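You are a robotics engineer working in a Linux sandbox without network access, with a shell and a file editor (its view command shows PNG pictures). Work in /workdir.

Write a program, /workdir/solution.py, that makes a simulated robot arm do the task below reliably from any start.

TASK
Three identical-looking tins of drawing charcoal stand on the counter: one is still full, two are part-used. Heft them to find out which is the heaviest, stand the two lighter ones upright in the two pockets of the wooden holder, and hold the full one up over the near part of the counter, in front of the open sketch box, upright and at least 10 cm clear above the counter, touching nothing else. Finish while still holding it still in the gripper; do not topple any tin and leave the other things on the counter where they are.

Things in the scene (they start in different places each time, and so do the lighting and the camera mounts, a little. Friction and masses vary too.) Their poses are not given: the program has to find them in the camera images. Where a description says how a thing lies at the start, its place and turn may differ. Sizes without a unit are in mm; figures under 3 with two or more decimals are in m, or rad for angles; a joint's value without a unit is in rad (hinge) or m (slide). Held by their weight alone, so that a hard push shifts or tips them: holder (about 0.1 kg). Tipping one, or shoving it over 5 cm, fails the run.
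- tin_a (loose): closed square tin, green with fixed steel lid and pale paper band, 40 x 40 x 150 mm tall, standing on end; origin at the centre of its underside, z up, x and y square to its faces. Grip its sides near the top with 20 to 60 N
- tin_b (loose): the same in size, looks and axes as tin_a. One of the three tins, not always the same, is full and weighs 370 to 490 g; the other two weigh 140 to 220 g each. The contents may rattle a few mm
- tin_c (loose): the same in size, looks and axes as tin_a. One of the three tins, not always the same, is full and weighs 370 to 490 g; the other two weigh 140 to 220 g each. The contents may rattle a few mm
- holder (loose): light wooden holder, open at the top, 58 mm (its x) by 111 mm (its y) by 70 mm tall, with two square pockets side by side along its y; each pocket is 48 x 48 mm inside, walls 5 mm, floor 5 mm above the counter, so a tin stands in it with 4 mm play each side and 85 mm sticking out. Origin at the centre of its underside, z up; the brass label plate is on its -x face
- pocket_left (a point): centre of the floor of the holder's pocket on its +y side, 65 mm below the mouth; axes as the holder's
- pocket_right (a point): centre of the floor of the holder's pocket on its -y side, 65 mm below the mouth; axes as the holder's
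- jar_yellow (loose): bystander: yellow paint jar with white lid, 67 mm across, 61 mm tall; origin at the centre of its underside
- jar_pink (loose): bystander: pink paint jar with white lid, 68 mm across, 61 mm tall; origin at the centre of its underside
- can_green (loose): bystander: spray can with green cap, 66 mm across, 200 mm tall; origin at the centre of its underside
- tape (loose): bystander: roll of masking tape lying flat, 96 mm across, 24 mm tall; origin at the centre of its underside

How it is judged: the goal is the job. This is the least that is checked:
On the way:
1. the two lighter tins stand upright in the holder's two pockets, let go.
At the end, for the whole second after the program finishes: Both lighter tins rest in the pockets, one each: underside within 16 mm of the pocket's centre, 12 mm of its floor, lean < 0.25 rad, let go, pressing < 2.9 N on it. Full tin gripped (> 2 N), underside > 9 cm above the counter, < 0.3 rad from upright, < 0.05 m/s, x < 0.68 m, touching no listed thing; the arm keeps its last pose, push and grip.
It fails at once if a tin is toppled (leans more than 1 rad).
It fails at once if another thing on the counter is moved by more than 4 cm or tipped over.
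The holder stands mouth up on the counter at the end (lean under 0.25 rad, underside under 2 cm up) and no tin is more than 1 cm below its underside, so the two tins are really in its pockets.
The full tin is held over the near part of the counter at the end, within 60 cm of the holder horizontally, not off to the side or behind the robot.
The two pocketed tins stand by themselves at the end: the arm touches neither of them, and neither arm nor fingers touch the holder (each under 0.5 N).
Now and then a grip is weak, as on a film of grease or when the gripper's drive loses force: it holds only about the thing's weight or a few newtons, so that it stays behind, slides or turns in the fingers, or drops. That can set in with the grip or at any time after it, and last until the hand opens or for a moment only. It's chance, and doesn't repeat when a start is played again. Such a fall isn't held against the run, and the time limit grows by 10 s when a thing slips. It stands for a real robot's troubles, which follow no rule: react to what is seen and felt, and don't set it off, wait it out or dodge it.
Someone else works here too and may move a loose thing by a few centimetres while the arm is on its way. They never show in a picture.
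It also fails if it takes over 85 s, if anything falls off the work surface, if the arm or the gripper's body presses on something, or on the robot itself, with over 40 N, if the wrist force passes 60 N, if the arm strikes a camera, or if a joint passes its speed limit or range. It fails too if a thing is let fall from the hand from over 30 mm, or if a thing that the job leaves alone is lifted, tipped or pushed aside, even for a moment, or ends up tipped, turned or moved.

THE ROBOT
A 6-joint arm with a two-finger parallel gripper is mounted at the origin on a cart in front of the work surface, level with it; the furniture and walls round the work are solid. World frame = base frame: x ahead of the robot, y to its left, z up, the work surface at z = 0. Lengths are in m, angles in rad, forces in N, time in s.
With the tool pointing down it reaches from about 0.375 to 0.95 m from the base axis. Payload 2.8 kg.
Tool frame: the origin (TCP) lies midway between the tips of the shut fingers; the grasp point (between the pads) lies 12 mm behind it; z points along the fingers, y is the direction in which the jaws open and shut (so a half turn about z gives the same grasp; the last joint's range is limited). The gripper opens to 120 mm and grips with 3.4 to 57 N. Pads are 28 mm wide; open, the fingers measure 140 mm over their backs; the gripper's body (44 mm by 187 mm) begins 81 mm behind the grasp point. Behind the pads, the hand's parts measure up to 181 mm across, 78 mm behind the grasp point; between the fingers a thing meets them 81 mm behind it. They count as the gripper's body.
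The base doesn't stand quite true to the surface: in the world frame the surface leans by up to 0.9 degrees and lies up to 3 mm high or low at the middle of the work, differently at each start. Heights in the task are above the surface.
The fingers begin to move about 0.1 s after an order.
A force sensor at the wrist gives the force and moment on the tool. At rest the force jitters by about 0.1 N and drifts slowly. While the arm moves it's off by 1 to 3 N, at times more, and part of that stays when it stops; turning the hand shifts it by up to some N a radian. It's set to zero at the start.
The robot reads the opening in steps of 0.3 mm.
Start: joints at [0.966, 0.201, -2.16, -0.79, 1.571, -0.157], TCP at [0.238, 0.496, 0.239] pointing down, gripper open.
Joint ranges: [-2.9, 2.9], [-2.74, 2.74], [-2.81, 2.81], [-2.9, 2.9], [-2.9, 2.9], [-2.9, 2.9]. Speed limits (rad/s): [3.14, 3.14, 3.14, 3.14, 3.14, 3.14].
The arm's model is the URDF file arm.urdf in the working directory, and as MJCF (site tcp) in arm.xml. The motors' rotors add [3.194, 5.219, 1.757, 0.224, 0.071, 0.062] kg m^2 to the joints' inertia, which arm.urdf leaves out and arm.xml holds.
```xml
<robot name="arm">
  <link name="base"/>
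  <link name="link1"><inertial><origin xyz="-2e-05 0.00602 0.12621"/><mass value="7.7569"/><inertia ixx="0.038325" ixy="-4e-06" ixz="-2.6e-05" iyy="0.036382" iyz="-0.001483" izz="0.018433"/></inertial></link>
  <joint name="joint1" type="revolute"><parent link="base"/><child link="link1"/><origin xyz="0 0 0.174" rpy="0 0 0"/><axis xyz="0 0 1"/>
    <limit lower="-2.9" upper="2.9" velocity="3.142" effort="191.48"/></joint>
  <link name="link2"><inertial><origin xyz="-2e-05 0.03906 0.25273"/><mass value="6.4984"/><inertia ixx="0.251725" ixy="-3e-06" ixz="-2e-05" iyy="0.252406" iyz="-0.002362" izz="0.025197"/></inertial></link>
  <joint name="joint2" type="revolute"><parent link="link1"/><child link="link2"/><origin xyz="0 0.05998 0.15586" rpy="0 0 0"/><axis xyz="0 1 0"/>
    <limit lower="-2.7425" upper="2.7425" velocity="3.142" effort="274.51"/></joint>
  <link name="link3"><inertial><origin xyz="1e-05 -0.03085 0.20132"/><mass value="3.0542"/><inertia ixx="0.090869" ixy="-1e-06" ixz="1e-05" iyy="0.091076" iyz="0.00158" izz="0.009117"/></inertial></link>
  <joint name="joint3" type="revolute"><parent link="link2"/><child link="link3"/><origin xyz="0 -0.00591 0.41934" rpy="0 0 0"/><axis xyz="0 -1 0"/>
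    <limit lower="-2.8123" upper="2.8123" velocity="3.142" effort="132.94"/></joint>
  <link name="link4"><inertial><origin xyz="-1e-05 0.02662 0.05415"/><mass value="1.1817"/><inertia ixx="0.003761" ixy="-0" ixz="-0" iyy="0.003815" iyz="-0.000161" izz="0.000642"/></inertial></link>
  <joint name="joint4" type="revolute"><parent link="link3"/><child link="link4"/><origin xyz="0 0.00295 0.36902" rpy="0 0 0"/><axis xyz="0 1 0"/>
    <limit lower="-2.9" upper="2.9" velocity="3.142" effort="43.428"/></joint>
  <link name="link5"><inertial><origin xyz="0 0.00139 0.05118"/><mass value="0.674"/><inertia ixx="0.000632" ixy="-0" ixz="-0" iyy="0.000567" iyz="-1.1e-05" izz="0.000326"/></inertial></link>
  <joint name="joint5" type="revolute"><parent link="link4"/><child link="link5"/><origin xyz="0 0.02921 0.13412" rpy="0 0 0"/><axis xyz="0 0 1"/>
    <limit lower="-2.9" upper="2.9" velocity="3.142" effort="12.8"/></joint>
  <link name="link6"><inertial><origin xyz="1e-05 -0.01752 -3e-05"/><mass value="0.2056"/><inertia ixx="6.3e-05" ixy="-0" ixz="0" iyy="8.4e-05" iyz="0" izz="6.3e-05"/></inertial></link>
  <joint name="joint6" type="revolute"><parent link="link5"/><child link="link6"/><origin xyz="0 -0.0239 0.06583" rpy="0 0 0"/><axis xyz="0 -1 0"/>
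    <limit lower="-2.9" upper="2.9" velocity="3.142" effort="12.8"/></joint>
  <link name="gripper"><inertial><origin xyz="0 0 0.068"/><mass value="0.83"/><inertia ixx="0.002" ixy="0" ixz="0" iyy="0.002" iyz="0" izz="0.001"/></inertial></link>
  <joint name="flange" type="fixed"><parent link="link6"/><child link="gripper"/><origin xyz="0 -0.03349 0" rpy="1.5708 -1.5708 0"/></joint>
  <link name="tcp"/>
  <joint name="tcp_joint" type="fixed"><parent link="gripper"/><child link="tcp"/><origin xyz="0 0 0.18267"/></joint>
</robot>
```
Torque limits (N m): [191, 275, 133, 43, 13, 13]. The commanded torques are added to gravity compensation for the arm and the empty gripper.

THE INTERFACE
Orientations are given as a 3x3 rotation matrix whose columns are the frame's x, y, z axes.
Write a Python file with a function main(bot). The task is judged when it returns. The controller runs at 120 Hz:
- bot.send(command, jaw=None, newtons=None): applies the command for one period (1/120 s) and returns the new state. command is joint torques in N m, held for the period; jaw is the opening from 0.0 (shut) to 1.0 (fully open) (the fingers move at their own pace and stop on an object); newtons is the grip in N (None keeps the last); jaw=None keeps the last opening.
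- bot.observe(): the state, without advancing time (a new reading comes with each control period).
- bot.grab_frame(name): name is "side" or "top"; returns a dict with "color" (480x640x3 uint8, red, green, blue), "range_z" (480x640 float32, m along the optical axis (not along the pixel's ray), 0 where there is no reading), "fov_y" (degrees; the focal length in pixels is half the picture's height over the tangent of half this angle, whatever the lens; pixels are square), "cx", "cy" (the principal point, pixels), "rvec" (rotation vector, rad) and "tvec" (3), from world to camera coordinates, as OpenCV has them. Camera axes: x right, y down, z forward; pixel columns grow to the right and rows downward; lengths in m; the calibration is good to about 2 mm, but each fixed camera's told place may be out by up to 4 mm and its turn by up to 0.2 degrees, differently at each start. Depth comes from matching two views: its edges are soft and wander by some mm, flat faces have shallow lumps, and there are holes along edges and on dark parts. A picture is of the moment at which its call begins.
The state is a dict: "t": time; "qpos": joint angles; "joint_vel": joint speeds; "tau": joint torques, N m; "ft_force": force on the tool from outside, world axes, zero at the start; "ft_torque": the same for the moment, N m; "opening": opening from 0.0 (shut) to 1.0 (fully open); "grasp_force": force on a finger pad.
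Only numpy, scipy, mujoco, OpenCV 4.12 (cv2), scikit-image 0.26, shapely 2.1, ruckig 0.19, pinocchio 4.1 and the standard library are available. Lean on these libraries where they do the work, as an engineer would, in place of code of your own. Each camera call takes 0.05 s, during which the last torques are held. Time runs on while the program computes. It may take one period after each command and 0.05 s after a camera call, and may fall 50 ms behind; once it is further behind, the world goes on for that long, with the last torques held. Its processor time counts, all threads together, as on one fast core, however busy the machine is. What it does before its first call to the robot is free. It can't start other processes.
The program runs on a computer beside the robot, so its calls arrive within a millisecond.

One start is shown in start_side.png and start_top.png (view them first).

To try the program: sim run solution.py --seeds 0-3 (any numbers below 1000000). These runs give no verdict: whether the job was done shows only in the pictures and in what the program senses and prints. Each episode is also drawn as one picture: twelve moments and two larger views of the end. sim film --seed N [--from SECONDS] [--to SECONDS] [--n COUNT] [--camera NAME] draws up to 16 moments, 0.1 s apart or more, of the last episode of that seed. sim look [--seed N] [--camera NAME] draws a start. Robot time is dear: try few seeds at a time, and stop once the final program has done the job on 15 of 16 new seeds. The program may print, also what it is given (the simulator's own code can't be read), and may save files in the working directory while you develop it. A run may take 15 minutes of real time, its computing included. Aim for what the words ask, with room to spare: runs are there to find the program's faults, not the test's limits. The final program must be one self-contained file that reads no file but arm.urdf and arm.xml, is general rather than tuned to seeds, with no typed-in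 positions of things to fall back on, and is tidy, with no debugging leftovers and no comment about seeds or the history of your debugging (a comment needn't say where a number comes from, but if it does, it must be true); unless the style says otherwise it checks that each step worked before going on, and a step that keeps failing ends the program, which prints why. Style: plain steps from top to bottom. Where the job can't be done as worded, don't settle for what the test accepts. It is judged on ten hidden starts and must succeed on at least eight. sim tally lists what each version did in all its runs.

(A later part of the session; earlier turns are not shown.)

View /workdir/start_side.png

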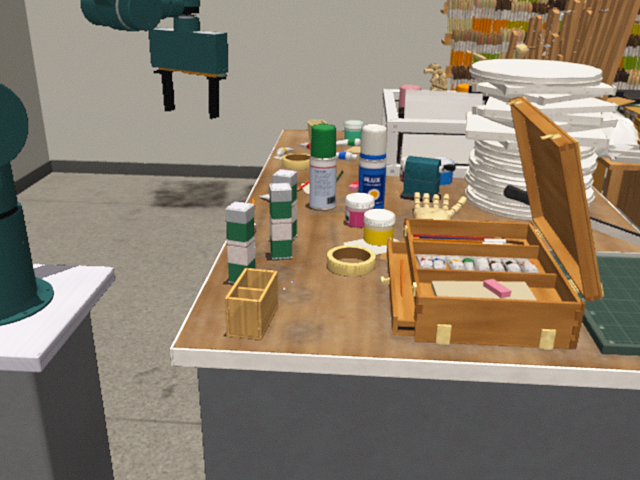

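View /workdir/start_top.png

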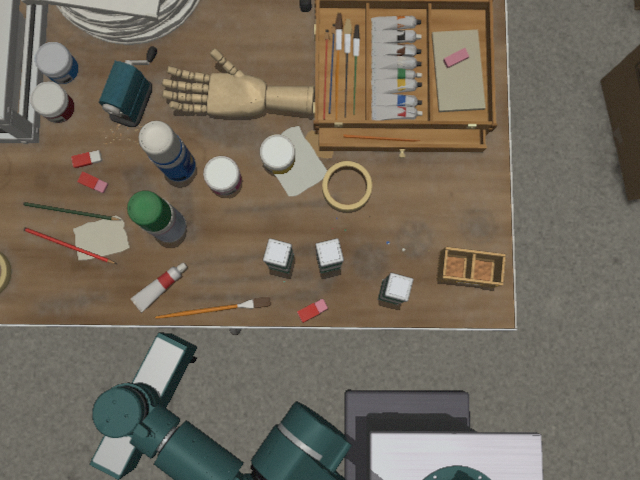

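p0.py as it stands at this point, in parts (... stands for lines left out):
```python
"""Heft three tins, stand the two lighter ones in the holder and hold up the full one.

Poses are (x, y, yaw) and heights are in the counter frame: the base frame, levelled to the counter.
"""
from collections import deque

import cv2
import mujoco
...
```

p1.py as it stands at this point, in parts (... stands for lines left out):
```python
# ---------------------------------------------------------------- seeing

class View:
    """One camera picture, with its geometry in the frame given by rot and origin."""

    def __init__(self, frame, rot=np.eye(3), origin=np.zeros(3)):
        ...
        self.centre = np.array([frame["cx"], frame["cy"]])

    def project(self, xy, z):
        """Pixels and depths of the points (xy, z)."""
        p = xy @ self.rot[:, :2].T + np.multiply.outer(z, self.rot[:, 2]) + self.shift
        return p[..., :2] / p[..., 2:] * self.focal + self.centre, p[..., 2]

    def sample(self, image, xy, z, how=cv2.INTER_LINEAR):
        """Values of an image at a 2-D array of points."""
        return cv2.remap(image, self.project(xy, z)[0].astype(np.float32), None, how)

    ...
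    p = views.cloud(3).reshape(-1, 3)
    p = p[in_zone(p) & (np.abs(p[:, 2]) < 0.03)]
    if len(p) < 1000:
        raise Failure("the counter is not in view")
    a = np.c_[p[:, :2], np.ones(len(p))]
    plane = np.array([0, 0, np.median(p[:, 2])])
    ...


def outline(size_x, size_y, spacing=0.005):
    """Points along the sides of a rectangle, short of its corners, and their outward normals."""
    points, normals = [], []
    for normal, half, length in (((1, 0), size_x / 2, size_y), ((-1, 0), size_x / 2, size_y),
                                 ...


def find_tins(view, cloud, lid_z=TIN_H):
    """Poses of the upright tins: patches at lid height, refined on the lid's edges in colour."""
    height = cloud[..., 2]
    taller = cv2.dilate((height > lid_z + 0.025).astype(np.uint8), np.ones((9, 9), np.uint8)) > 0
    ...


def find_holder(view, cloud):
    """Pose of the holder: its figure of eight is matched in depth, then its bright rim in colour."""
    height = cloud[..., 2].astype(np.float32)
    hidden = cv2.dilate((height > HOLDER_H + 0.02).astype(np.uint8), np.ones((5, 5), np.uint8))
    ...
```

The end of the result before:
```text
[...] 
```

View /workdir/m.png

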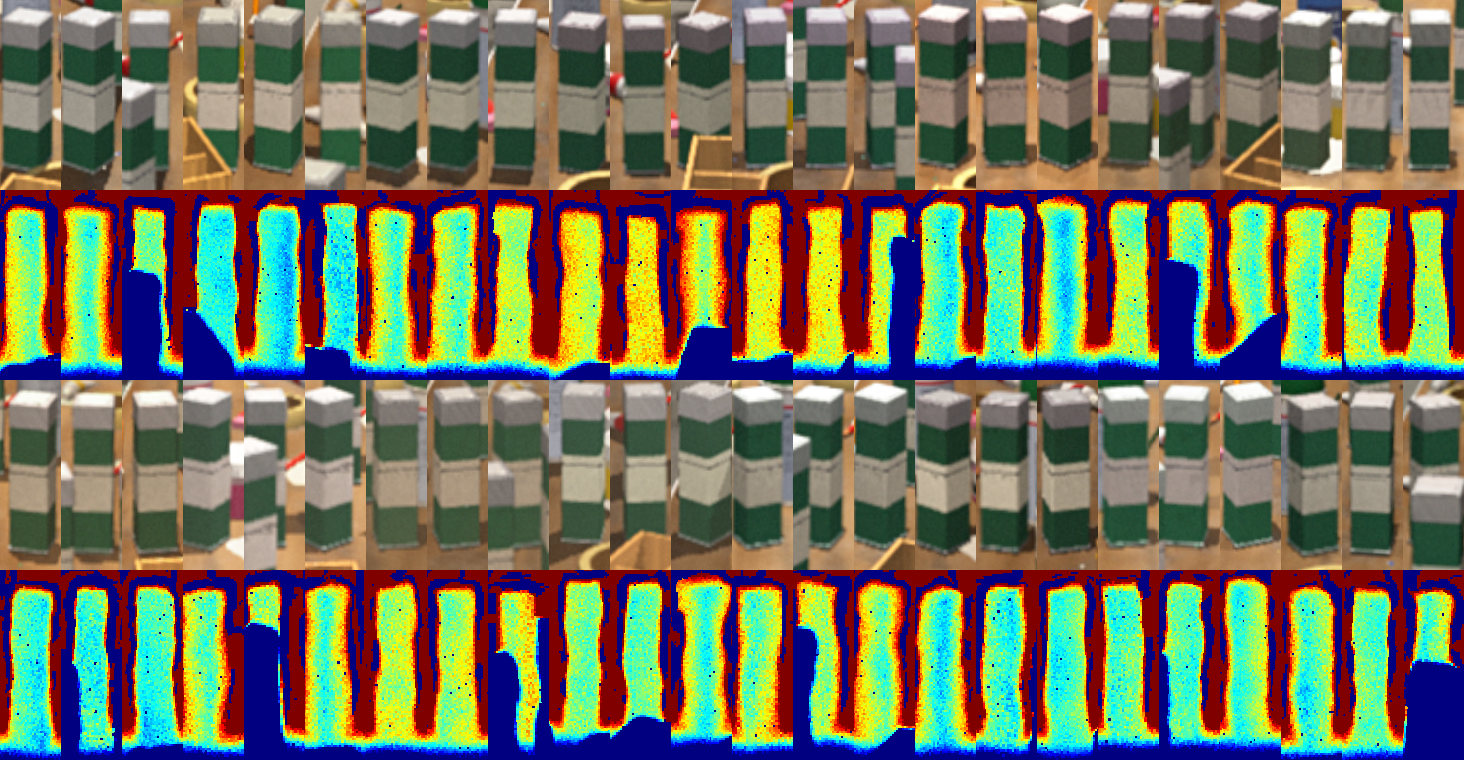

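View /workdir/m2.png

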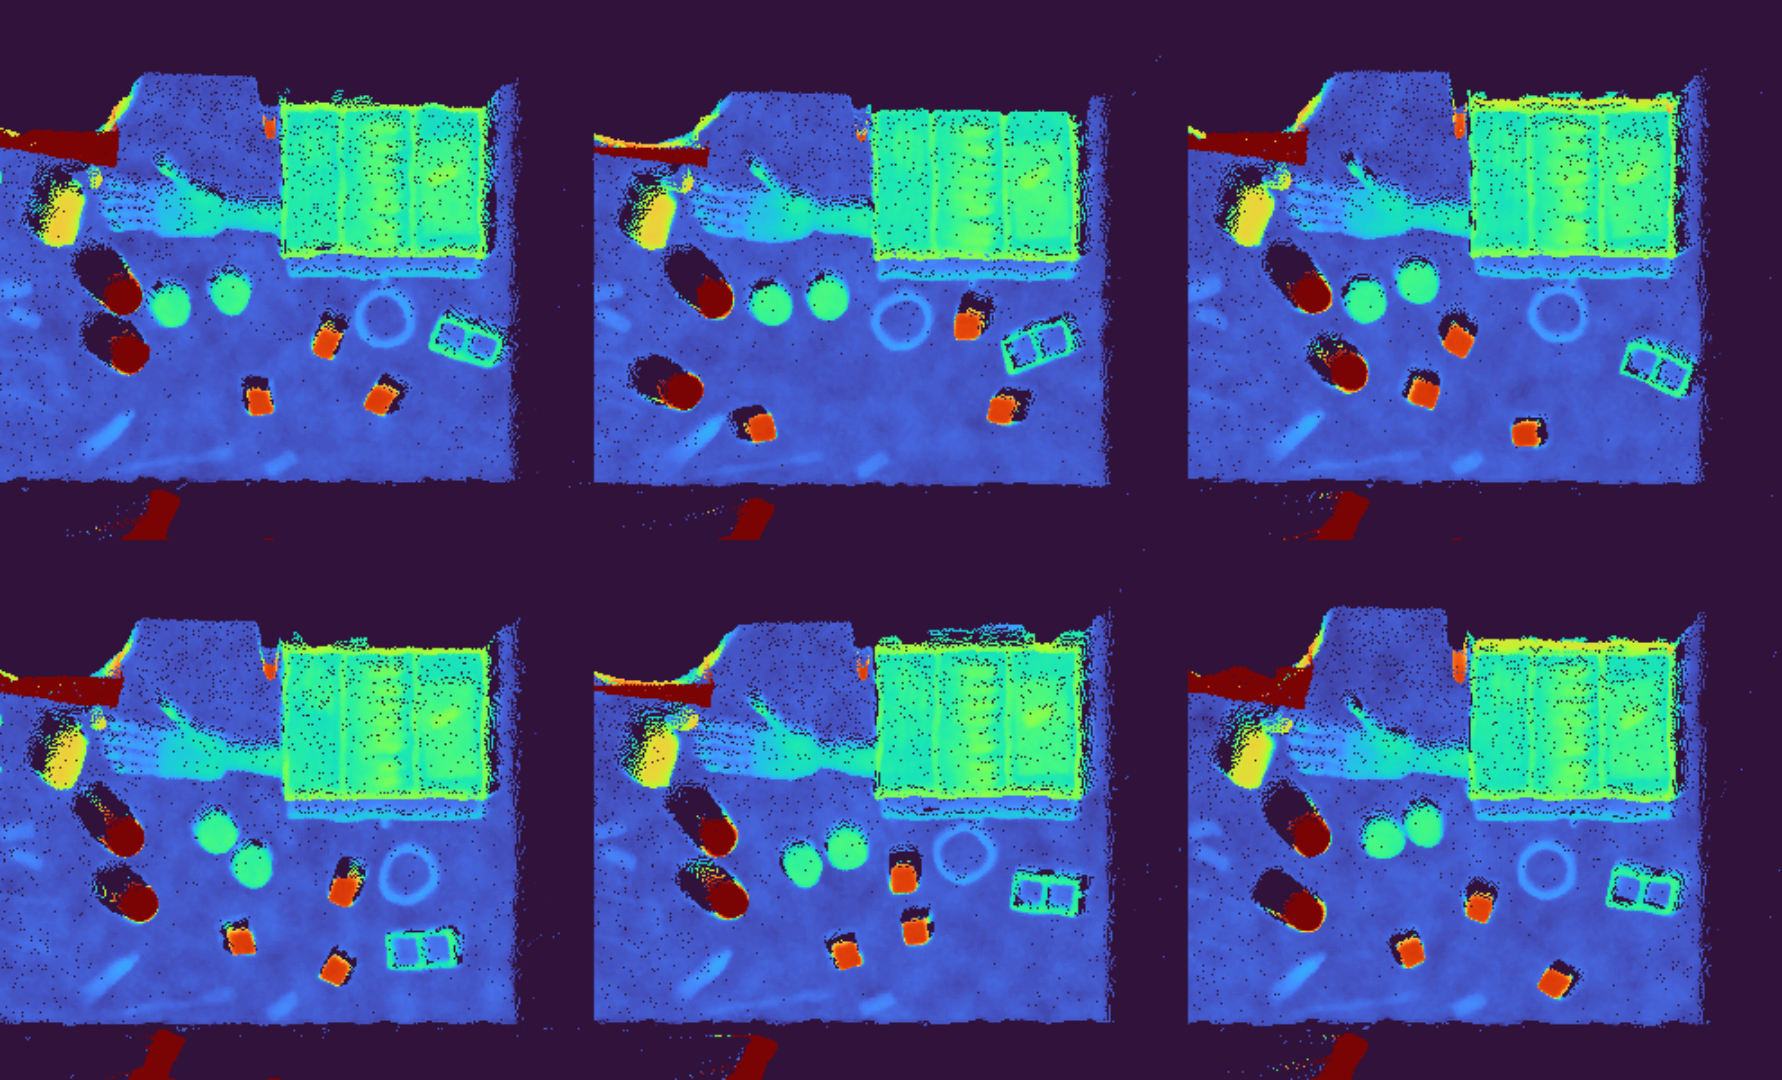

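```bash
cd /workdir; cat > solution.py <<'E'
"""Heft three tins, stand the two lighter ones in the holder and hold up the full one.

Everything is in the counter frame: the robot's base frame, levelled to the counter.
A thing's pose is (x, y, yaw). The hand's pose is (x, y, z, yaw): the TCP, with the fingers
pointing down, and the direction in which the jaws open.
"""
from collections import deque

import cv2
import mujoco
import numpy as np
import ruckig
from scipy import ndimage, optimize
from scipy.spatial.transform import Rotation

DT = 1 / 120
TRIES = 4

# The things
TIN_W, TIN_H = 0.040, 0.150
GREEN_BANDS = ((0.005, 0.041), (0.090, 0.124))  # heights on a tin
LIGHTEST, FULL_FROM, HEAVIEST = 1.0, 2.9, 5.6  # N, with room for the sensor's error
HOLDER_X, HOLDER_Y, HOLDER_H, WALL, POCKET = 0.058, 0.111, 0.070, 0.005, 0.048
CAN_H = 0.200

# The hand
JAW_RANGE, JAW_OPEN, GRIP_N = 0.120, 0.072, 50
FINGERS = np.array([JAW_OPEN / 2 + 0.010, 0.014])  # half sizes, along and across the jaws' travel
BODY, BODY_ABOVE_TCP = np.array([0.094, 0.022]), 0.090

# Heights
GRIP_DEEP, GRIP_SHALLOW = 0.103, 0.122  # TCP above a tin's underside; shallow clears the cans
TRAVEL_Z = CAN_H + 0.04  # TCP of the empty hand
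HEFT_LIFT, SHOW_LIFT = 0.014, 0.130  # a tin's underside

# Maps of the near part of the counter
ZONE_LO, ZONE_HI, CELL = np.array([0.30, -0.25]), np.array([0.72, 0.70]), 0.003
CELLS = np.dstack(np.meshgrid(*map(np.arange, ZONE_LO, ZONE_HI, (CELL, CELL)), indexing="ij"))
CARRY_RADIUS = 0.040  # room that a tin and the fingers round it need
MIN_REACH = 0.40


class Failure(Exception):
    """The job cannot go on."""


class Setback(Exception):
    """A step went wrong and can be tried again."""


def turn(yaw):
    return np.array([[np.cos(yaw), -np.sin(yaw)], [np.sin(yaw), np.cos(yaw)]])


def distance(a, b):
    return np.linalg.norm(a[..., :2] - b[..., :2], axis=-1)


def square(size):
    return np.ones((size, size), np.uint8)


def in_zone(points):
    x, y = points[..., 0], points[..., 1]
    return (x > ZONE_LO[0]) & (x < ZONE_HI[0]) & (y > ZONE_LO[1]) & (y < ZONE_HI[1])


def cell_of(xy):
    """Index into a map for an array of points."""
    index = np.clip(np.round((xy - ZONE_LO) / CELL).astype(int), 0, np.array(CELLS.shape[:2]) - 1)
    return index[..., 0], index[..., 1]


def gap_to_box(points, pose, half_sizes):
    """Distance of points from a rectangle at a pose; 0 inside it."""
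    local = np.abs((points - pose[:2]) @ turn(pose[2]))
    return np.linalg.norm(np.maximum(local - half_sizes, 0), axis=-1)


# ---------------------------------------------------------------- seeing

class View:
    """One camera picture, with its geometry in the frame given by rot and origin."""

    def __init__(self, frame, rot, origin):
        world_to_camera = cv2.Rodrigues(np.asarray(frame["rvec"], float))[0]
        self.rot = world_to_camera @ rot
        self.shift = world_to_camera @ origin + frame["tvec"]
        self.eye = -self.shift @ self.rot
        self.color = frame["color"]
        self.depth = cv2.medianBlur(frame["range_z"], 3)
        self.depth[self.depth == 0] = np.nan
        rows, columns = self.depth.shape
        self.focal = rows / 2 / np.tan(np.radians(frame["fov_y"]) / 2)
        self.centre = np.array([frame["cx"], frame["cy"]])
        u = (np.arange(columns) - self.centre[0]).astype(np.float32) / float(self.focal)
        v = (np.arange(rows) - self.centre[1]).astype(np.float32) / float(self.focal)
        seen = cv2.merge([u * self.depth, v[:, None] * self.depth, self.depth])
        self.cloud = cv2.transform(seen, np.c_[self.rot.T, self.eye])
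        self.height = self.cloud[..., 2]

    def project(self, xy, z):
        """Pixels and depths of the points (xy, z)."""
        p = xy @ self.rot[:, :2].T + np.multiply.outer(z, self.rot[:, 2]) + self.shift
        return p[..., :2] / p[..., 2:] * self.focal + self.centre, p[..., 2]

    def sample(self, image, xy, z):
        """Values of an image at a 2-D array of points."""
        return cv2.remap(image, self.project(xy, z)[0].astype(np.float32), None, cv2.INTER_LINEAR)


def find_counter(view):
    """Rotation and origin of the counter frame, from a plane fitted to a view in the base frame."""
    p = view.cloud[::3, ::3].reshape(-1, 3)
    p = p[in_zone(p) & (np.abs(p[:, 2]) < 0.03)]
    if len(p) < 1000:
        raise Failure("the counter is not in view")
    a = np.c_[p[:, :2], np.ones(len(p))]
    plane = np.array([0, 0, np.median(p[:, 2])])
    for tolerance in (0.015, 0.010, 0.007, 0.006):
        near = np.abs(a @ plane - p[:, 2]) < tolerance
        plane = np.linalg.lstsq(a[near], p[near, 2], rcond=None)[0]
    rot = Rotation.align_vectors([[-plane[0], -plane[1], 1]], [[0, 0, 1]])[0].as_matrix()
    return rot, np.array([0, 0, plane[2]])


def outline(size_x, size_y):
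    """Points along the sides of a rectangle, short of its corners, and their outward normals."""
    points, normals = [], []
    for normal, half, length in (((1, 0), size_x / 2, size_y), ((-1, 0), size_x / 2, size_y),
                                 ((0, 1), size_y / 2, size_x), ((0, -1), size_y / 2, size_x)):
        for along in np.linspace(-1, 1, round(length / 0.005)) * (length / 2 - 0.004):
            points.append(half * np.array(normal) + along * np.array(normal[::-1]))
            normals.append(normal)
    return np.array(points), np.array(normals, float)


def best_pose(score, pose, stages):
    """Coarse-to-fine grid search; score gets a function that lays points out at every trial pose."""
    for reach, swing, n_xy, n_yaw in stages:
        xy = np.linspace(-reach, reach, n_xy)
        poses = pose + np.stack(np.meshgrid(xy, xy, np.linspace(-swing, swing, n_yaw)), -1).reshape(-1, 3)

        def lay(points):
            z = poses[:, :1] + 1j * poses[:, 1:2] + np.exp(1j * poses[:, 2:]) * (points @ [1, 1j])
            return np.dstack([z.real, z.imag])

        pose = poses[np.argmax(score(lay))]
    return pose


def find_tins(top):
    """Poses of the upright tins: patches at lid height, refined on the lid's edges in colour."""
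    by_taller = cv2.dilate(np.uint8(top.height > TIN_H + 0.03), square(9)) > 0
    level = np.uint8((np.abs(top.height - TIN_H - 0.002) < 0.015) & in_zone(top.cloud) & ~by_taller)
    level = cv2.morphologyEx(cv2.morphologyEx(level, cv2.MORPH_CLOSE, square(3)), cv2.MORPH_OPEN, square(9))
    count, labels = cv2.connectedComponents(level)
    color = top.color.astype(np.float32)
    edge, normal = outline(TIN_W, TIN_W)

    def contrast(lay):
        inner, outer = (top.sample(color, lay(edge + step * normal), TIN_H) for step in (-0.0012, 0.0012))
        return np.sqrt(np.abs(inner - outer).sum(-1)).mean(-1)

    tins = []
    for label in range(1, count):
        patch = top.cloud[labels == label]
        middle = np.nanmean(patch[:, :2], axis=0)
        area = len(patch) * (top.project(middle, TIN_H)[1] / top.focal) ** 2
        if 0.35 < area / TIN_W ** 2 < 1.7:
            tins.append(best_pose(contrast, np.r_[middle, 0],
                                  [(0.009, 0.72, 10, 12), (0.002, 0.1, 5, 7), (0.0007, 0.024, 5, 7)]))
    return tins


def find_holder(top):
    """Pose of the holder: its figure of eight is matched in depth, then its bright rim in colour."""
    hidden = cv2.dilate(np.uint8(top.height > HOLDER_H + 0.02), square(5)) > 0
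    raised = np.nan_to_num(np.clip((top.height - 0.035) / 0.02, -1, 1)) * ~hidden
    plan = top.sample(raised, CELLS, HOLDER_H - 0.012)
    half, pitch = 26, (POCKET + WALL) / 2
    patch = np.dstack(np.mgrid[-half:half + 1, -half:half + 1]) * CELL
    matches = []
    for yaw in np.linspace(-np.pi / 2, np.pi / 2, 18, endpoint=False):
        x, y = np.moveaxis(np.abs(patch @ turn(yaw)), -1, 0)
        off_wall = np.abs(np.maximum(x, np.abs(y - pitch)) - pitch)
        wall = off_wall < 0.004
        gap = (off_wall > 0.011) & (x < HOLDER_X / 2 + 0.016) & (y < HOLDER_Y / 2 + 0.016)
        template = np.float32(wall / wall.sum() - gap / gap.sum()) / 2
        _, match, _, (j, i) = cv2.minMaxLoc(cv2.matchTemplate(plan, template, cv2.TM_CCORR))
        matches.append((match, *CELLS[i + half, j + half], yaw))
    match, *pose = max(matches)
    if match < 0.35:
        return None

    light = top.color[..., :2].astype(np.float32).sum(-1)
    light[hidden] = np.nan
    rim, normal = outline(HOLDER_X - WALL, HOLDER_Y - WALL)

    def ridge(lay):
        inner, crest, outer = (top.sample(light, lay(rim + step * normal), HOLDER_H)
                               for step in (-0.004, 0, 0.004))
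        return np.nan_to_num(np.tanh((crest - inner) / 80) + np.tanh((crest - outer) / 80)).mean(-1)

    return best_pose(ridge, np.array(pose), [(0.008, 0.14, 9, 9), (0.002, 0.03, 5, 5), (0.0007, 0.01, 5, 5)])


def pockets_of(holder):
    """Poses of the right and the left pocket."""
    return [holder + np.r_[turn(holder[2]) @ [0, side * (POCKET + WALL) / 2], 0] for side in (-1, 1)]


def find_sketch_box(top):
    """Middle of the front of the sketch box, the largest low block on the counter."""
    block = np.uint8((top.height > 0.035) & (top.height < 0.13))
    block = cv2.morphologyEx(cv2.morphologyEx(block, cv2.MORPH_CLOSE, square(7)), cv2.MORPH_OPEN, square(45))
    count, labels, stats, _ = cv2.connectedComponentsWithStats(block)
    if count < 2:
        raise Failure("the sketch box is not in view")
    points = top.cloud[labels == 1 + np.argmax(stats[1:, cv2.CC_STAT_AREA])]
    return np.array([np.nanpercentile(points[:, 0], 1), np.nanmedian(points[:, 1])])


def underside_height(side, xy, expected):
    """Height of the underside of the tin at xy, read from its green bands; None if they are hidden."""
    toward = (side.eye[:2] - xy) / distance(side.eye, xy)
    z = expected + np.arange(-0.060, TIN_H + 0.030, 0.001)[:, None] + np.zeros(11)
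    across = np.linspace(-0.01, 0.01, 11)[:, None] * toward[::-1] * [-1, 1]
    face = np.broadcast_to(xy + 0.022 * toward + across, z.shape + (2,))
    red, green, _ = cv2.split(side.sample(side.color, face, z).astype(np.float32))
    on_tin = (np.abs(side.sample(side.depth, face, z) - side.project(face, z)[1]) < 0.02) & (green > 30)
    rows = on_tin.sum(1) >= 4
    greenness = ((green - red) / (green + red + 1) * on_tin).sum(1)[rows] / on_tin.sum(1)[rows]
    if rows.sum() < 20 or greenness.std() < 0.04:
        return None
    trials = expected + np.arange(-0.055, 0.025, 0.001)
    up = z[rows, 0] - trials[:, None]
    bands = sum(np.clip(np.minimum(up - lo, hi - up) / 0.004 + 0.5, 0, 1) for lo, hi in GREEN_BANDS)
    bands -= bands.mean(1, keepdims=True)
    fit = bands @ (greenness - greenness.mean()) / (rows.sum() * greenness.std() * (bands.std(1) + 1e-6))
    return trials[np.argmax(fit)] if fit.max() > 0.85 else None


def something_moved(before, now, ignored):
    """Whether a thing standing in one side view has left its place in another.
    ignored holds the places of the hand and of what it has handled."""
    change = now.depth - before.depth
    moved = (np.abs(change) > 0.012) & (change > -0.06)
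    moved &= in_zone(before.cloud) & (before.height > 0.03) & (before.height < CAN_H - 0.01)
    for place in ignored:
        moved[moved] = ((distance(before.cloud[moved], place) > 0.05)
                        & (distance(now.cloud[moved], place) > 0.05))
    return cv2.morphologyEx(np.uint8(moved), cv2.MORPH_OPEN, square(5)).sum() > 120


# ---------------------------------------------------------------- planning

class Map:
    """Heights of what stands round one tin, from the top view."""

    def __init__(self, top, tin, holder):
        corners = tin[:2] + TIN_W / 2 * np.array([[1, 1], [1, -1], [-1, -1], [-1, 1]]) @ turn(tin[2]).T
        hull = cv2.convexHull(np.vstack([top.project(corners, z)[0] for z in (0, TIN_H)]).astype(np.int32))
        own = cv2.dilate(cv2.fillConvexPoly(np.zeros(top.depth.shape, np.uint8), hull, 1), square(15)) > 0
        zone = in_zone(top.cloud) & (top.height < CAN_H + 0.02)
        points = top.cloud[zone & ~own & (top.height > 0.010)]
        self.height = np.zeros(CELLS.shape[:2], np.float32)
        np.maximum.at(self.height, cell_of(points[:, :2]), points[:, 2])
        self.height[cv2.medianBlur(self.height, 3) == 0] = 0
        footprint = gap_to_box(CELLS, holder, (HOLDER_X / 2, HOLDER_Y / 2)) == 0
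        self.height[footprint] = np.maximum(self.height[footprint], HOLDER_H)

        counter = np.zeros(CELLS.shape[:2], np.uint8)
        counter[cell_of(top.cloud[zone & (np.abs(top.height) < 0.01)][:, :2])] = 1
        counter = cv2.morphologyEx(counter, cv2.MORPH_OPEN, square(2))
        cv2.fillConvexPoly(counter, cv2.convexHull(cv2.findNonZero(counter)), 1)
        self.inside = (ndimage.distance_transform_edt(counter) * CELL > 0.035) & (
            np.linalg.norm(CELLS, axis=-1) > MIN_REACH)
        self.room = ndimage.distance_transform_edt(self.height == 0) * CELL
        disc = cv2.getStructuringElement(cv2.MORPH_ELLIPSE, (2 * round(CARRY_RADIUS / CELL) + 1,) * 2)
        self.safe_lift = np.maximum(cv2.dilate(self.height, disc) + 0.02, 0.025)

    def clearance(self, pose, half_sizes, z):
        """Sideways gap between a rectangle at height z and the things that reach up to it."""
        return gap_to_box(CELLS[self.height > z - 0.01], pose, half_sizes).min(initial=1.0)

    def grips(self, tin):
        """The (jaw direction, TCP height) pairs that have room round them, the roomiest first."""
        options = []
        for yaw in (tin[2], tin[2] + np.pi / 2):
            pose = np.r_[tin[:2], yaw]
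            body = self.clearance(pose, BODY, GRIP_DEEP + BODY_ABOVE_TCP)
            fingers = self.clearance(pose, FINGERS, GRIP_DEEP)
            if fingers > 0.008:
                options.append((min(fingers, body + 0.01), yaw, GRIP_DEEP if body > 0.025 else GRIP_SHALLOW))
        if not options:
            raise Failure("there is no room for the fingers round a tin")
        options.sort(reverse=True)
        return [option[1:] for option in options if option[0] >= min(options[0][0], 0.02)]

    def route(self, start, goals):
        """The lowest, then shortest, curve to one of the goals: its goal, bend and lift."""
        bends = np.dstack(np.mgrid[-0.2:0.201:0.025, -0.2:0.201:0.025]).reshape(-1, 1, 2)
        s = np.linspace(0, 1, 50)[:, None]
        best = []
        for goal in goals:
            curves = start + (goal - start) * s + 4 * s * (1 - s) * bends
            lift = self.safe_lift[cell_of(curves)].max(1)
            length = distance(curves[:, 1:], curves[:, :-1]).sum(1)
            outside = (~self.inside[cell_of(curves)]).mean(1)
            cramped = np.maximum(0.06 - self.room[cell_of(curves)], 0).mean(1)
            cost = lift + 0.15 * length + 0.5 * outside + cramped + 0.02 * np.abs(bends).sum((1, 2))
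            k = np.argmin(cost)
            best.append((cost[k], goal, bends[k, 0], lift[k]))
        return min(best, key=lambda option: option[0])[1:]

    def free_spot(self, near, room):
        """The spot of bare counter nearest to a point that has about the given room round it."""
        cost = distance(CELLS, near) + 5 * np.maximum(room - self.room, 0) + ~self.inside
        return CELLS.reshape(-1, 2)[np.argmin(cost)]


# ---------------------------------------------------------------- moving

class Arm:
    """Computed-torque control of the hand along paths in the counter frame."""

    STIFFNESS = np.array([900, 900, 900, 1400, 2000, 2000])  # per unit of inertia
    DAMPING = 2.2 * np.sqrt(STIFFNESS)
    INTEGRAL_RATE = 4.0
    DRY_FRICTION = np.array([9.0, 15.0, 6.8, 2.5, 0.7, 0.7])
    VISCOUS_FRICTION = np.array([5.5, 10.0, 4.5, 1.2, 0.44, 0.44])

    def __init__(self, bot, model, rot, origin):
        self.bot, self.model, self.data = bot, model, mujoco.MjData(model)
        self.rot, self.origin = rot, origin
        self.state = bot.observe()
        self.q, self.dq, self.integral = self.state["qpos"].copy(), np.zeros(6), np.zeros(6)
        self.torques, self.forces = deque(maxlen=6), deque(maxlen=30)
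        self.jaw = JAW_OPEN
        self.pose = self.measured_pose()
        start, square_to_counter = self.q, self.joints_for(self.pose)
        for s in np.linspace(0, 1, 30):
            self.step(start + (square_to_counter - start) * s * s * (3 - 2 * s))

    def kinematics(self, q):
        self.data.qpos[:] = q
        mujoco.mj_kinematics(self.model, self.data)
        mujoco.mj_comPos(self.model, self.data)
        jacobian = np.zeros((6, 6))
        mujoco.mj_jacSite(self.model, self.data, jacobian[:3], jacobian[3:], 0)
        return self.data.site_xpos[0], self.data.site_xmat[0].reshape(3, 3), jacobian

    def measured_pose(self):
        point, axes, _ = self.kinematics(self.state["qpos"])
        jaws = axes[:, 1] @ self.rot
        return np.r_[(point - self.origin) @ self.rot, np.arctan2(jaws[1], jaws[0])]

    def joints_for(self, pose):
        c, s = np.cos(pose[3]), np.sin(pose[3])
        goal_axes = self.rot @ np.array([[-s, c, 0], [c, s, 0], [0, 0, -1]])
        goal_point = self.rot @ pose[:3] + self.origin
        q = self.q
        for _ in range(3):
            point, axes, jacobian = self.kinematics(q)
            error = np.r_[goal_point - point, Rotation.from_matrix(goal_axes @ axes.T).as_rotvec()]
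            q = q + np.linalg.solve(jacobian, error)
        return q

    def nearest_yaw(self, xy, yaw):
        """Of the half turns of yaw, the nearest one that keeps the last joint in range at xy."""
        swing = np.arctan2(xy[1], xy[0]) - np.arctan2(self.pose[1], self.pose[0])
        turns = yaw + np.pi * np.arange(-3, 4) - self.pose[3]
        turns = turns[np.abs(self.q[5] + swing - turns) < 2.6]
        return self.pose[3] + turns[np.argmin(np.abs(turns))]

    def step(self, q):
        """Head for the joint position q during one control period."""
        dq = (q - self.q) / DT
        error = self.q - self.state["qpos"]
        self.integral += self.INTEGRAL_RATE * DT * error
        self.data.qpos[:], self.data.qvel[:] = self.state["qpos"], dq
        self.data.qacc[:] = (np.clip((dq - self.dq) / DT, -20, 20) + self.STIFFNESS * (error + self.integral)
                             + self.DAMPING * ((dq + self.dq) / 2 - self.state["joint_vel"]))
        mujoco.mj_inverse(self.model, self.data)
        self.q, self.dq = q, dq
        self.send(self.data.qfrc_inverse + self.DRY_FRICTION * np.tanh(dq / 0.004) + self.VISCOUS_FRICTION * dq)

    def send(self, torque):
        self.torques.append(torque)
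        self.state = self.bot.send(torque, self.jaw / JAW_RANGE, GRIP_N)
        self.forces.append(self.state["ft_force"])

    def wait(self, seconds):
        for _ in range(round(seconds / DT)):
            self.step(self.q)

    def picture(self, camera):
        """A camera frame. The torques are held meanwhile, so at rest they are smoothed first."""
        if not self.dq.any():
            self.send(np.mean(self.torques, axis=0))
        frame = self.bot.grab_frame(camera)
        self.state = self.bot.observe()
        return frame

    def force(self, samples=3):
        return np.mean(list(self.forces)[-samples:], axis=0)

    def resting_force(self):
        self.wait(0.15 + self.forces.maxlen * DT)
        return self.force(self.forces.maxlen)

    def opening(self):
        return self.state["opening"] * JAW_RANGE

    def set_jaws(self, width):
        for self.jaw in np.linspace(self.opening(), width, 36):
            self.step(self.q)
        self.wait(0.25)

    def move(self, goal, speed, accel=1.2, bend=(0, 0), stop=None):
        """Go to a hand pose, straight or bent sideways. If stop() says so on the way, brake and
        return False. stop may take pictures: the path goes by the clock."""
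        start, span, bend = self.pose, np.asarray(goal) - self.pose, np.r_[bend, 0, 0]
        length = max(np.linalg.norm(span[:3]) + 2 * np.linalg.norm(bend), abs(span[3]) * speed / 1.8, 1e-4)
        request, timing = ruckig.InputParameter(1), ruckig.Trajectory(1)
        request.target_position = [length]
        request.max_velocity, request.max_acceleration, request.max_jerk = [speed], [accel], [10 * accel]
        ruckig.Ruckig(1).calculate(request, timing)

        def pose_at(clock):
            s = timing.at_time(np.clip(clock, 0, timing.duration))[0][0] / length
            return start + span * s + 4 * s * (1 - s) * bend

        clock, stopped = 0.0, False
        while clock < timing.duration:
            clock += DT
            self.pose = pose_at(clock)
            self.step(self.joints_for(self.pose))
            if stop and not stopped:
                before = self.state["t"]
                stopped = stop()
                if self.state["t"] > before:
                    clock += self.state["t"] - before
                    self.pose = pose_at(clock)
                    self.q = self.joints_for(self.pose)
                    self.dq = (self.q - self.joints_for(pose_at(clock - DT))) / DT
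                if stopped:
                    request.current_position, request.current_velocity, request.current_acceleration = (
                        timing.at_time(min(clock, timing.duration)))
                    request.control_interface = ruckig.ControlInterface.Velocity
                    request.max_acceleration, request.max_jerk = [2.5], [80.0]
                    ruckig.Ruckig(1).calculate(request, timing)
                    clock = 0.0
        self.step(self.q)
        return not stopped

    def move_z(self, z, speed, accel=1.2, stop=None):
        return self.move(np.r_[self.pose[:2], z, self.pose[3]], speed, accel, stop=stop)

    def lower(self, z, speed, limit, accel=0.5):
        """Go down to z unless the upward force passes a limit first; return whether it did."""
        touched = not self.move_z(z, speed, accel, stop=lambda: self.force(2)[2] > limit)
        if touched:
            self.move_z(self.measured_pose()[2], 0.05)
        return touched


# ---------------------------------------------------------------- the job

class Tin:
    def __init__(self, pose):
        self.pose = pose
        self.weight = None
        self.released_at = None  # hand pose at which it was stood on the counter since the last look


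class Job:
    """What is known of the scene, and the steps that act on it."""

    def __init__(self, bot, model):
        self.rot, self.origin = find_counter(View(bot.grab_frame("top"), np.eye(3), np.zeros(3)))
        self.arm = Arm(bot, model, self.rot, self.origin)
        self.lookout = np.r_[self.arm.pose[:2], TRAVEL_Z, self.arm.pose[3]]  # the arm hides nothing here
        self.tins = []
        self.top_error = np.zeros(2)  # where the top camera sees things less where they are
        self.error_samples = []  # (jaw direction, top_error along it)
        self.side_error = None  # the same for heights in the side camera
        self.held, self.grip_z, self.tare, self.next_check = None, None, None, 0.0

    def view(self, camera):
        error = np.r_[self.top_error, 0] if camera == "top" else np.zeros(3)
        return View(self.arm.picture(camera), self.rot, self.origin + self.rot @ error)

    def look(self):
        """Take the empty hand out of the way and find the tins and the holder."""
        arm = self.arm
        arm.move_z(TRAVEL_Z, 0.4, 2.0)
        arm.move(np.r_[self.lookout[:3], arm.nearest_yaw(self.lookout, self.lookout[3])], 0.7, 2.0)
        for _ in range(TRIES):
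            arm.wait(0.15)
            self.side, self.top = self.view("side"), self.view("top")
            poses, self.holder = find_tins(self.top), find_holder(self.top)
            if len(poses) == 3 and self.holder is not None:
                break
        else:
            raise Failure("the holder is not to be seen" if len(poses) == 3
                          else f"{len(poses)} upright tins are to be seen, not 3")
        self.tins = self.tins or [Tin(pose) for pose in poses]
        gaps = distance(np.array([tin.pose for tin in self.tins])[:, None], np.array(poses))
        for tin, k in zip(self.tins, optimize.linear_sum_assignment(gaps ** 2)[1]):
            tin.pose = poses[k]
        self.handled = []
        self.calibrate()

    def calibrate(self):
        """The jaws leave a tin centred on the TCP, which shows the top camera's error along them."""
        for tin in self.tins:
            hand, tin.released_at = tin.released_at, None
            if hand is not None and distance(tin.pose, hand) < 0.014:
                jaws = turn(hand[3])[:, 0]
                self.error_samples.append((*jaws, jaws @ (tin.pose[:2] - hand[:2] + self.top_error)))
        if self.error_samples:
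            samples = np.array(self.error_samples)
            jaws, seen = samples[:, :2], samples[:, 2]
            error = np.linalg.solve(jaws.T @ jaws + 0.02 * np.eye(2), jaws.T @ seen)
            for pose in [tin.pose for tin in self.tins] + [self.holder]:
                pose[:2] -= error - self.top_error
            self.top_error = error
            self.top = self.view("top")
        if self.side_error is None:
            heights = [underside_height(self.side, tin.pose[:2], 0.0) for tin in self.tins]
            self.side_error = np.median([h for h in heights if h is not None] or [0.0])
        self.arm.wait(0.05)

    def calibrated_along(self, yaw):
        """How much of the camera's error along a direction is measured: 1 for one square grip."""
        return sum((turn(yaw)[:, 0] @ sample[:2]) ** 2 for sample in self.error_samples) + sum(
            np.cos(yaw - tin.released_at[3]) ** 2 for tin in self.tins if tin.released_at is not None)

    def in_pocket(self, pocket):
        """The tin that stands in a pocket, if any."""
        return next((tin for tin in self.tins if distance(tin.pose, pocket) < 0.016), None)

    def check_scene(self, side, *ignored):
        if something_moved(self.side, side, self.handled + list(ignored)):
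            raise Setback("something on the counter has been moved")

    def sag(self, side):
        """How far the held tin has slid down in the fingers; 0 while it is hidden."""
        hand = self.arm.measured_pose()
        expected = hand[2] - self.grip_z + self.side_error
        seen = underside_height(side, hand[:2], expected)
        return 0.0 if seen is None else expected - seen

    def holding(self):
        return abs(self.arm.opening() - TIN_W) < 0.003

    def check_hold(self):
        """Raise a Setback unless the tin sits in the hand as gripped, and the rest is in place."""
        if not self.holding():
            raise Setback("the tin has left the fingers")
        if self.arm.state["grasp_force"] < 0.3 * GRIP_N:
            raise Setback("the grip has lost its force")
        if self.arm.state["t"] >= self.next_check:
            self.next_check = self.arm.state["t"] + 0.25
            hand = self.arm.measured_pose()
            side = self.view("side")
            sag = self.sag(side, hand)
            if abs(sag) > 0.007:
                raise Setback(f"the tin has slid {sag * 1000:.0f} mm in the fingers")
            self.check_scene(side, hand)

    def carry(self, xy, lift, yaw=None, bend=(0, 0), speed=0.18):
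        """Move the held tin, watching it and the scene, to where its underside is lift up."""
        trouble = []

        def watch():
            try:
                self.check_hold()
                if np.linalg.norm(self.arm.force() - self.tare) > self.held.weight + 8:
                    raise Setback("the tin has run into something")
            except Setback as setback:
                trouble.append(setback)
            return bool(trouble)

        goal = np.r_[xy, lift + self.grip_z, self.arm.pose[3] if yaw is None else yaw]
        if not self.arm.move(goal, speed, 0.7, bend, watch):
            raise trouble[0]

    def carry_to(self, goals, yaw=None):
        """Take the held tin to one of the goals, round the other things and as low as they allow."""
        goal, bend, lift = self.map.route(self.arm.pose[:2], goals)
        self.arm.wait(0.05)
        self.carry(self.arm.pose[:2], lift)
        self.carry(goal, lift, None if yaw is None else self.arm.nearest_yaw(goal, yaw), bend)

    def pick(self, tin):
        """Grip a tin, lift it just clear of the counter and return the weight felt."""
        arm = self.arm
        self.map = Map(self.top, tin.pose, self.holder)
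        grips = self.map.grips(tin.pose)
        if tin.weight is None or min(map(self.calibrated_along, np.linspace(0, np.pi, 12))) < 0.3:
            yaw, self.grip_z = min(grips, key=lambda grip: self.calibrated_along(grip[0]))
        else:
            yaw, self.grip_z = max(grips, key=lambda grip: (-grip[1], abs(np.cos(grip[0] - self.holder[2]))))
        arm.wait(0.05)
        arm.move_z(TRAVEL_Z, 0.4, 2.0)
        arm.move(np.r_[tin.pose[:2], TRAVEL_Z, arm.nearest_yaw(tin.pose, yaw)], 0.7, 2.0)
        arm.move_z(TIN_H + 0.03, 0.3, 2.0)
        self.check_scene(self.view("side"))
        if arm.lower(self.grip_z, 0.12, arm.force(20)[2] + 7, 1.0):
            raise Setback("the hand came down on something")
        self.tare = arm.resting_force()
        self.check_scene(self.view("side"))
        self.handled.append(tin.pose.copy())
        self.held = tin
        arm.set_jaws(TIN_W - 0.008)
        arm.jaw = 0.0
        arm.wait(0.1)
        if not self.holding():
            raise Setback(f"the jaws shut to {arm.opening() * 1000:.0f} mm, not on a tin")
        arm.move_z(self.grip_z + HEFT_LIFT, 0.05, 0.4)
        weight = self.tare[2] - arm.resting_force()[2]
        if not LIGHTEST < weight < HEAVIEST or abs(weight - (tin.weight or weight)) > 0.7:
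            raise Setback(f"the tin hangs with {weight:.1f} N, which is not its weight")
        return weight

    def touch_down(self, floor):
        """Lower the held tin until it stands; return the TCP's height, or None if nothing was felt."""
        arm, limit = self.arm, self.tare[2] + 1.0
        touched = (arm.pose[2] > floor + self.grip_z + 0.008
                   and arm.lower(floor + self.grip_z + 0.007, 0.05, limit + 1.5, 0.3)
                   or arm.lower(floor + self.grip_z - 0.006, 0.015, limit))
        return arm.pose[2] if touched else None

    def let_go(self):
        self.arm.set_jaws(JAW_OPEN)
        self.held.pose = np.r_[self.arm.pose[:2], self.held.pose[2]]
        self.held = None
        self.arm.move_z(TRAVEL_Z, 0.4, 2.0)

    def recover(self):
        """Stand whatever is still in the hand on bare counter, and look again."""
        arm = self.arm
        if self.held:
            spot = self.map.free_spot(arm.pose, 0.035)
            if self.holding() and distance(spot, arm.pose) > 0.005 and distance(self.held.pose, arm.pose) > 0.005:
                _, bend, lift = self.map.route(arm.pose[:2], [spot])
                arm.move_z(max(arm.pose[2], lift + self.grip_z), 0.15)
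                arm.move(np.r_[spot, arm.pose[2:]], 0.15, 0.7, bend)
            if self.holding():
                self.touch_down(0.0)
            self.let_go()
        self.look()

    def attempt(self, name, step, *args):
        for _ in range(TRIES):
            try:
                return step(*args)
            except Setback as setback:
                print(f"{name}: {setback} (at {self.arm.state['t']:.1f} s)")
                self.recover()
        raise Failure(f"{name} went wrong {TRIES} times")

    def heft(self, tin):
        """Weigh a tin. The weight counts only if the tin comes down where it went up."""
        weight = self.pick(tin)
        landing = self.touch_down(0.0)
        if landing is None or abs(landing - self.grip_z) > 0.005:
            raise Setback("the tin slid in the fingers while it was weighed")
        tin.weight, tin.released_at = weight, self.arm.measured_pose()
        self.let_go()

    def stand_in_holder(self, tin):
        """Stand a tin in a free pocket, the right one first, with the jaws across the holder."""
        arm, pockets = self.arm, pockets_of(self.holder)
        if tin in map(self.in_pocket, pockets):
            return
        pocket = next(pocket for pocket in pockets if not self.in_pocket(pocket))
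        self.pick(tin)
        beside = [pocket[:2] + turn(pocket[2]) @ [x, 0] for x in (-0.08, 0.08)]
        beside.append(self.holder[:2] + turn(pocket[2]) @ [0, HOLDER_Y / 2 + 0.05])
        self.carry_to(beside, pocket[2])
        above = max(HOLDER_H + 0.018, arm.pose[2] - self.grip_z)
        self.carry(arm.pose[:2], above)
        self.carry(pocket[:2], above, speed=0.15)
        arm.wait(0.15)
        self.next_check = 0.0
        self.check_hold()

        limit = self.tare[2] + 2.5
        if (arm.lower(self.grip_z + HOLDER_H + 0.008, 0.08, limit + 2)
                or arm.lower(self.grip_z + HOLDER_H - 0.012, 0.03, limit)):
            raise Setback("the tin came down on the holder's rim")
        if self.sag(self.view("side"), arm.measured_pose()) < -0.007:
            raise Setback("the tin stays on the holder's rim")
        self.touch_down(WALL)
        self.let_go()
        self.look()
        if tin not in map(self.in_pocket, pockets_of(self.holder)):
            raise Setback("the tin is not in a pocket")

    def hold_up(self, tin):
        """Hold a tin up over bare counter in front of the sketch box."""
        front = find_sketch_box(self.top)
        self.pick(tin)
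        self.carry_to([self.map.free_spot(front - [0.2, 0], 0.075)])
        self.carry(self.arm.pose[:2], SHOW_LIFT)
        weight = self.tare[2] - self.arm.resting_force()[2]
        self.next_check = 0.0
        self.check_hold()
        if weight < FULL_FROM:
            raise Setback(f"the tin hangs with only {weight:.1f} N")
        self.arm.wait(0.1)


def main(bot):
    cv2.setNumThreads(1)
    model = mujoco.MjModel.from_xml_path("arm.xml")
    model.opt.gravity[:] = 0  # the robot adds gravity compensation itself
    try:
        job = Job(bot, model)
        job.look()

        for tin in sorted(job.tins, key=lambda tin: distance(tin.pose, job.lookout)):
            job.attempt("hefting", job.heft, tin)
        *lighter, full = sorted(job.tins, key=lambda tin: tin.weight)
        print("weights:", ", ".join(f"{tin.weight / 9.81 * 1000:.0f} g" for tin in (*lighter, full)))
        if not lighter[1].weight < FULL_FROM < full.weight:
            raise Failure("the weights are not those of one full tin and two part-used ones")
        job.look()

        for tin in sorted(lighter, key=lambda tin: distance(tin.pose, job.holder)):
            job.attempt("standing a tin in the holder", job.stand_in_holder, tin)

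        job.attempt("holding up the full tin", job.hold_up, full)
        print("done: the lighter tins are in the holder and the full one is held up")
    except Failure as failure:
        print("gave up:", failure)
E
python3 - <<'E'
s=open('/workdir/solution.py').read()
s=s.replace('''    def sag(self, side):
        """How far the held tin has slid down in the fingers; 0 while it is hidden."""
        hand = self.arm.measured_pose()
''','''    def sag(self, side, hand):
        """How far the held tin has slid down in the fingers; 0 while it is hidden."""
''')
s=s.replace('''        if self.sag(self.view("side"), arm.measured_pose()) < -0.007:''','''        if self.sag(self.view("side"), arm.pose) < -0.007:''')
open('/workdir/solution.py','w').write(s)
E
cat > dbg_tail.py <<'E'


# ---- debug wrapper
import pickle, time
LOG=[];EV=[];FR=[]
_send=Arm.send
def send(self,torque):
    _send(self,torque);s=self.state
    LOG.append(np.r_[s['t'],self.pose,self.measured_pose(),s['ft_force'],s['ft_torque'],s['opening'],s['grasp_force'],self.q-s['qpos']])
Arm.send=send
def wrapm(cls,name,fmt):
    f=getattr(cls,name)
    def g(self,*a,**k):
        r=f(self,*a,**k);EV.append('%.2f %s %s'%(LOG[-1][0],name,fmt(self,a,r)));return r
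    setattr(cls,name,g)
mm=lambda v:np.round(np.asarray(v,float)*1e3,1).tolist()
def lk(s,a,r):
    FR.append((LOG[-1][0],s.top.color,s.side.color));o=''
    for p in pockets_of(s.holder):
        t=s.in_pocket(p)
        if t:o+=' POCKET %s'%mm(np.r_[(t.pose[:2]-p[:2])@turn(p[2]),(t.pose[2]-p[2]+np.pi/4)%(np.pi/2)-np.pi/4])
    return 'holder %s tins %s err %s side %s samples %s'%(mm(s.holder),[mm(t.pose) for t in s.tins],mm(s.top_error),mm(s.side_error),[mm(x[2]-np.dot(x[:2],s.top_error)) for x in s.error_samples])+o
wrapm(Job,'look',lk)
wrapm(Job,'pick',lambda s,a,r:'w %.2f pose %s gz %s'%(r,mm(s.arm.pose),s.grip_z))
wrapm(Job,'touch_down',lambda s,a,r:r and mm(r-s.grip_z-a[0]))
wrapm(Job,'sag',lambda s,a,r:mm(r))
wrapm(Map,'route',lambda s,a,r:[mm(x) for x in r])
_sm=something_moved
def something_moved(b,n,ig):
    r=_sm(b,n,ig)
    if r:FR.append((LOG[-1][0],b.color,n.color))
    return r
_main=main
def main(bot):
    try:_main(bot)
    finally:
        tag='%d'%(time.time()*1000%1e8);print('log',tag)
        L=np.array(LOG);sg=[float(e.split()[-1]) for e in EV if ' sag ' in e]
        print('sag range',min(sg,default=0),max(sg,default=0),'hidden',sum(x==0 for x in sg),'of',len(sg),'| end',mm(L[-1,5:8]))
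        lk=[e for e in EV if ' look ' in e]
        print(lk[-1][lk[-1].index('err'):] if lk else '')
        print('holder',[e.split('holder ')[1].split(' tins')[0] for e in lk])
        print('lifts',[e.split()[-1] for e in EV if ' route ' in e],'touch',[e.split()[-1] for e in EV if ' touch_down ' in e],'w',[e.split()[3] for e in EV if ' pick ' in e],'gz',[e.split()[-1] for e in EV if ' pick ' in e])
        pickle.dump((L,EV,FR),open('data/r_%s.pkl'%tag,'wb'))
E
cat > rd.sh <<'E'
cat solution.py dbg_tail.py > dbg.py; sim run dbg.py --seeds $1
E
cat > show.py <<'E'
import sys,pickle,pl,numpy as np
L,EV,FR=pickle.load(open('data/r_%s.pkl'%sys.argv[1],'rb'))
a,b=(float(sys.argv[2]),float(sys.argv[3])) if len(sys.argv)>2 else (0,200)
print('\n'.join(e for e in EV if a<=float(e.split()[0])<=b))
pl.std(L[(L[:,0]>=a)&(L[:,0]<=b)],'l0.png')
E
sh rd.sh 0-3
```

```text
seed 0: ran (29.9 s, 0.22 s of it while the program computed)
  peaks (forces smoothed over 0.04 s; joint_speed as a share of its limit): {'wrist_N': 5.6, 'joint_speed': 0.55}
  printed:
    hefting: something on the counter has been moved (at 11.0 s)
    hefting: something on the counter has been moved (at 16.2 s)
    hefting: something on the counter has been moved (at 21.3 s)
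    hefting: something on the counter has been moved (at 26.5 s)
    gave up: hefting went wrong 4 times
    log 19622378
    sag range 0 0 hidden 0 of 0 | end [236.2, 493.4, 240.0]
    err [0.9, -0.3] side -1.0 samples [0.0]
    holder ['[532.7, -40.3, -389.1]', '[531.8, -40.1, -389.1]', '[531.7, -40.0, -384.1]', '[531.7, -40.0, -384.1]', '[531.7, -40.0, -384.1]']
    lifts [] touch ['0.1'] w ['4.29'] gz ['0.103']
seed 1: ran (31.18 s, 0.17 s of it while the program computed)
  peaks (forces smoothed over 0.04 s; joint_speed as a share of its limit): {'wrist_N': 3.28, 'joint_speed': 0.72}
  printed:
    hefting: something on the counter has been moved (at 11.2 s)
    hefting: something on the counter has been moved (at 16.7 s)
    hefting: something on the counter has been moved (at 22.2 s)
    hefting: something on the counter has been moved (at 27.6 s)
    gave up: hefting went wrong 4 times
    log 19622305
    sag range 0 0 hidden 0 of 0 | end [233.4, 491.4, 240.1]
    err [-1.5, -0.2] side 0.0 samples [-0.0]
    holder ['[572.0, 2.4, 359.1]', '[573.5, 2.6, 359.1]', '[573.4, 2.7, 359.1]', '[573.4, 2.7, 359.1]', '[573.4, 2.7, 359.1]']
    lifts [] touch ['0.3'] w ['1.90'] gz ['0.103']
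seed 2: ran (32.03 s, 0.28 s of it while the program computed)
  peaks (forces smoothed over 0.04 s; joint_speed as a share of its limit): {'wrist_N': 5.51, 'joint_speed': 0.8}
  printed:
    hefting: something on the counter has been moved (at 11.4 s)
    hefting: something on the counter has been moved (at 17.1 s)
    hefting: something on the counter has been moved (at 22.7 s)
    hefting: something on the counter has been moved (at 28.4 s)
    gave up: hefting went wrong 4 times
    log 19625766
    sag range 0 0 hidden 0 of 0 | end [237.1, 494.1, 240.1]
    err [0.5, 0.0] side -2.0 samples [0.0]
    holder ['[578.4, -36.6, -324.1]', '[577.8, -36.7, -324.1]', '[578.0, -36.6, -324.1]', '[578.0, -36.6, -324.1]', '[578.0, -36.6, -324.1]']
    lifts [] touch ['0.1'] w ['4.59'] gz ['0.103']
seed 3: ran (29.74 s, 0.27 s of it while the program computed)
  peaks (forces smoothed over 0.04 s; joint_speed as a share of its limit): {'wrist_N': 5.62, 'joint_speed': 0.89}; upsets: ['holder was moved 25 mm at 8.4 s']
  printed:
    hefting: something on the counter has been moved (at 9.3 s)
    hefting: something on the counter has been moved (at 14.8 s)
    hefting: something on the counter has been moved (at 20.4 s)
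    hefting: something on the counter has been moved (at 26.1 s)
    gave up: hefting went wrong 4 times
    log 19619435
    sag range 0 0 hidden 0 of 0 | end [238.9, 491.9, 240.1]
    err [-0.6, -0.1] side -4.0 samples [-0.0]
    holder ['[465.7, 39.0, 65.0]', '[453.6, 60.4, 65.0]', '[453.7, 60.7, 65.0]', '[453.7, 60.7, 65.0]', '[453.7, 60.7, 65.0]']
    lifts [] touch ['0.2'] w ['4.53'] gz ['0.103']
seed 0 drawn, picture: /workdir/pics/film_23_0.png
seed 1 drawn, picture: /workdir/pics/film_23_1.png
seed 2 drawn, picture: /workdir/pics/film_23_2.png
seed 3 drawn, picture: /workdir/pics/film_23_3.png
4 run
```

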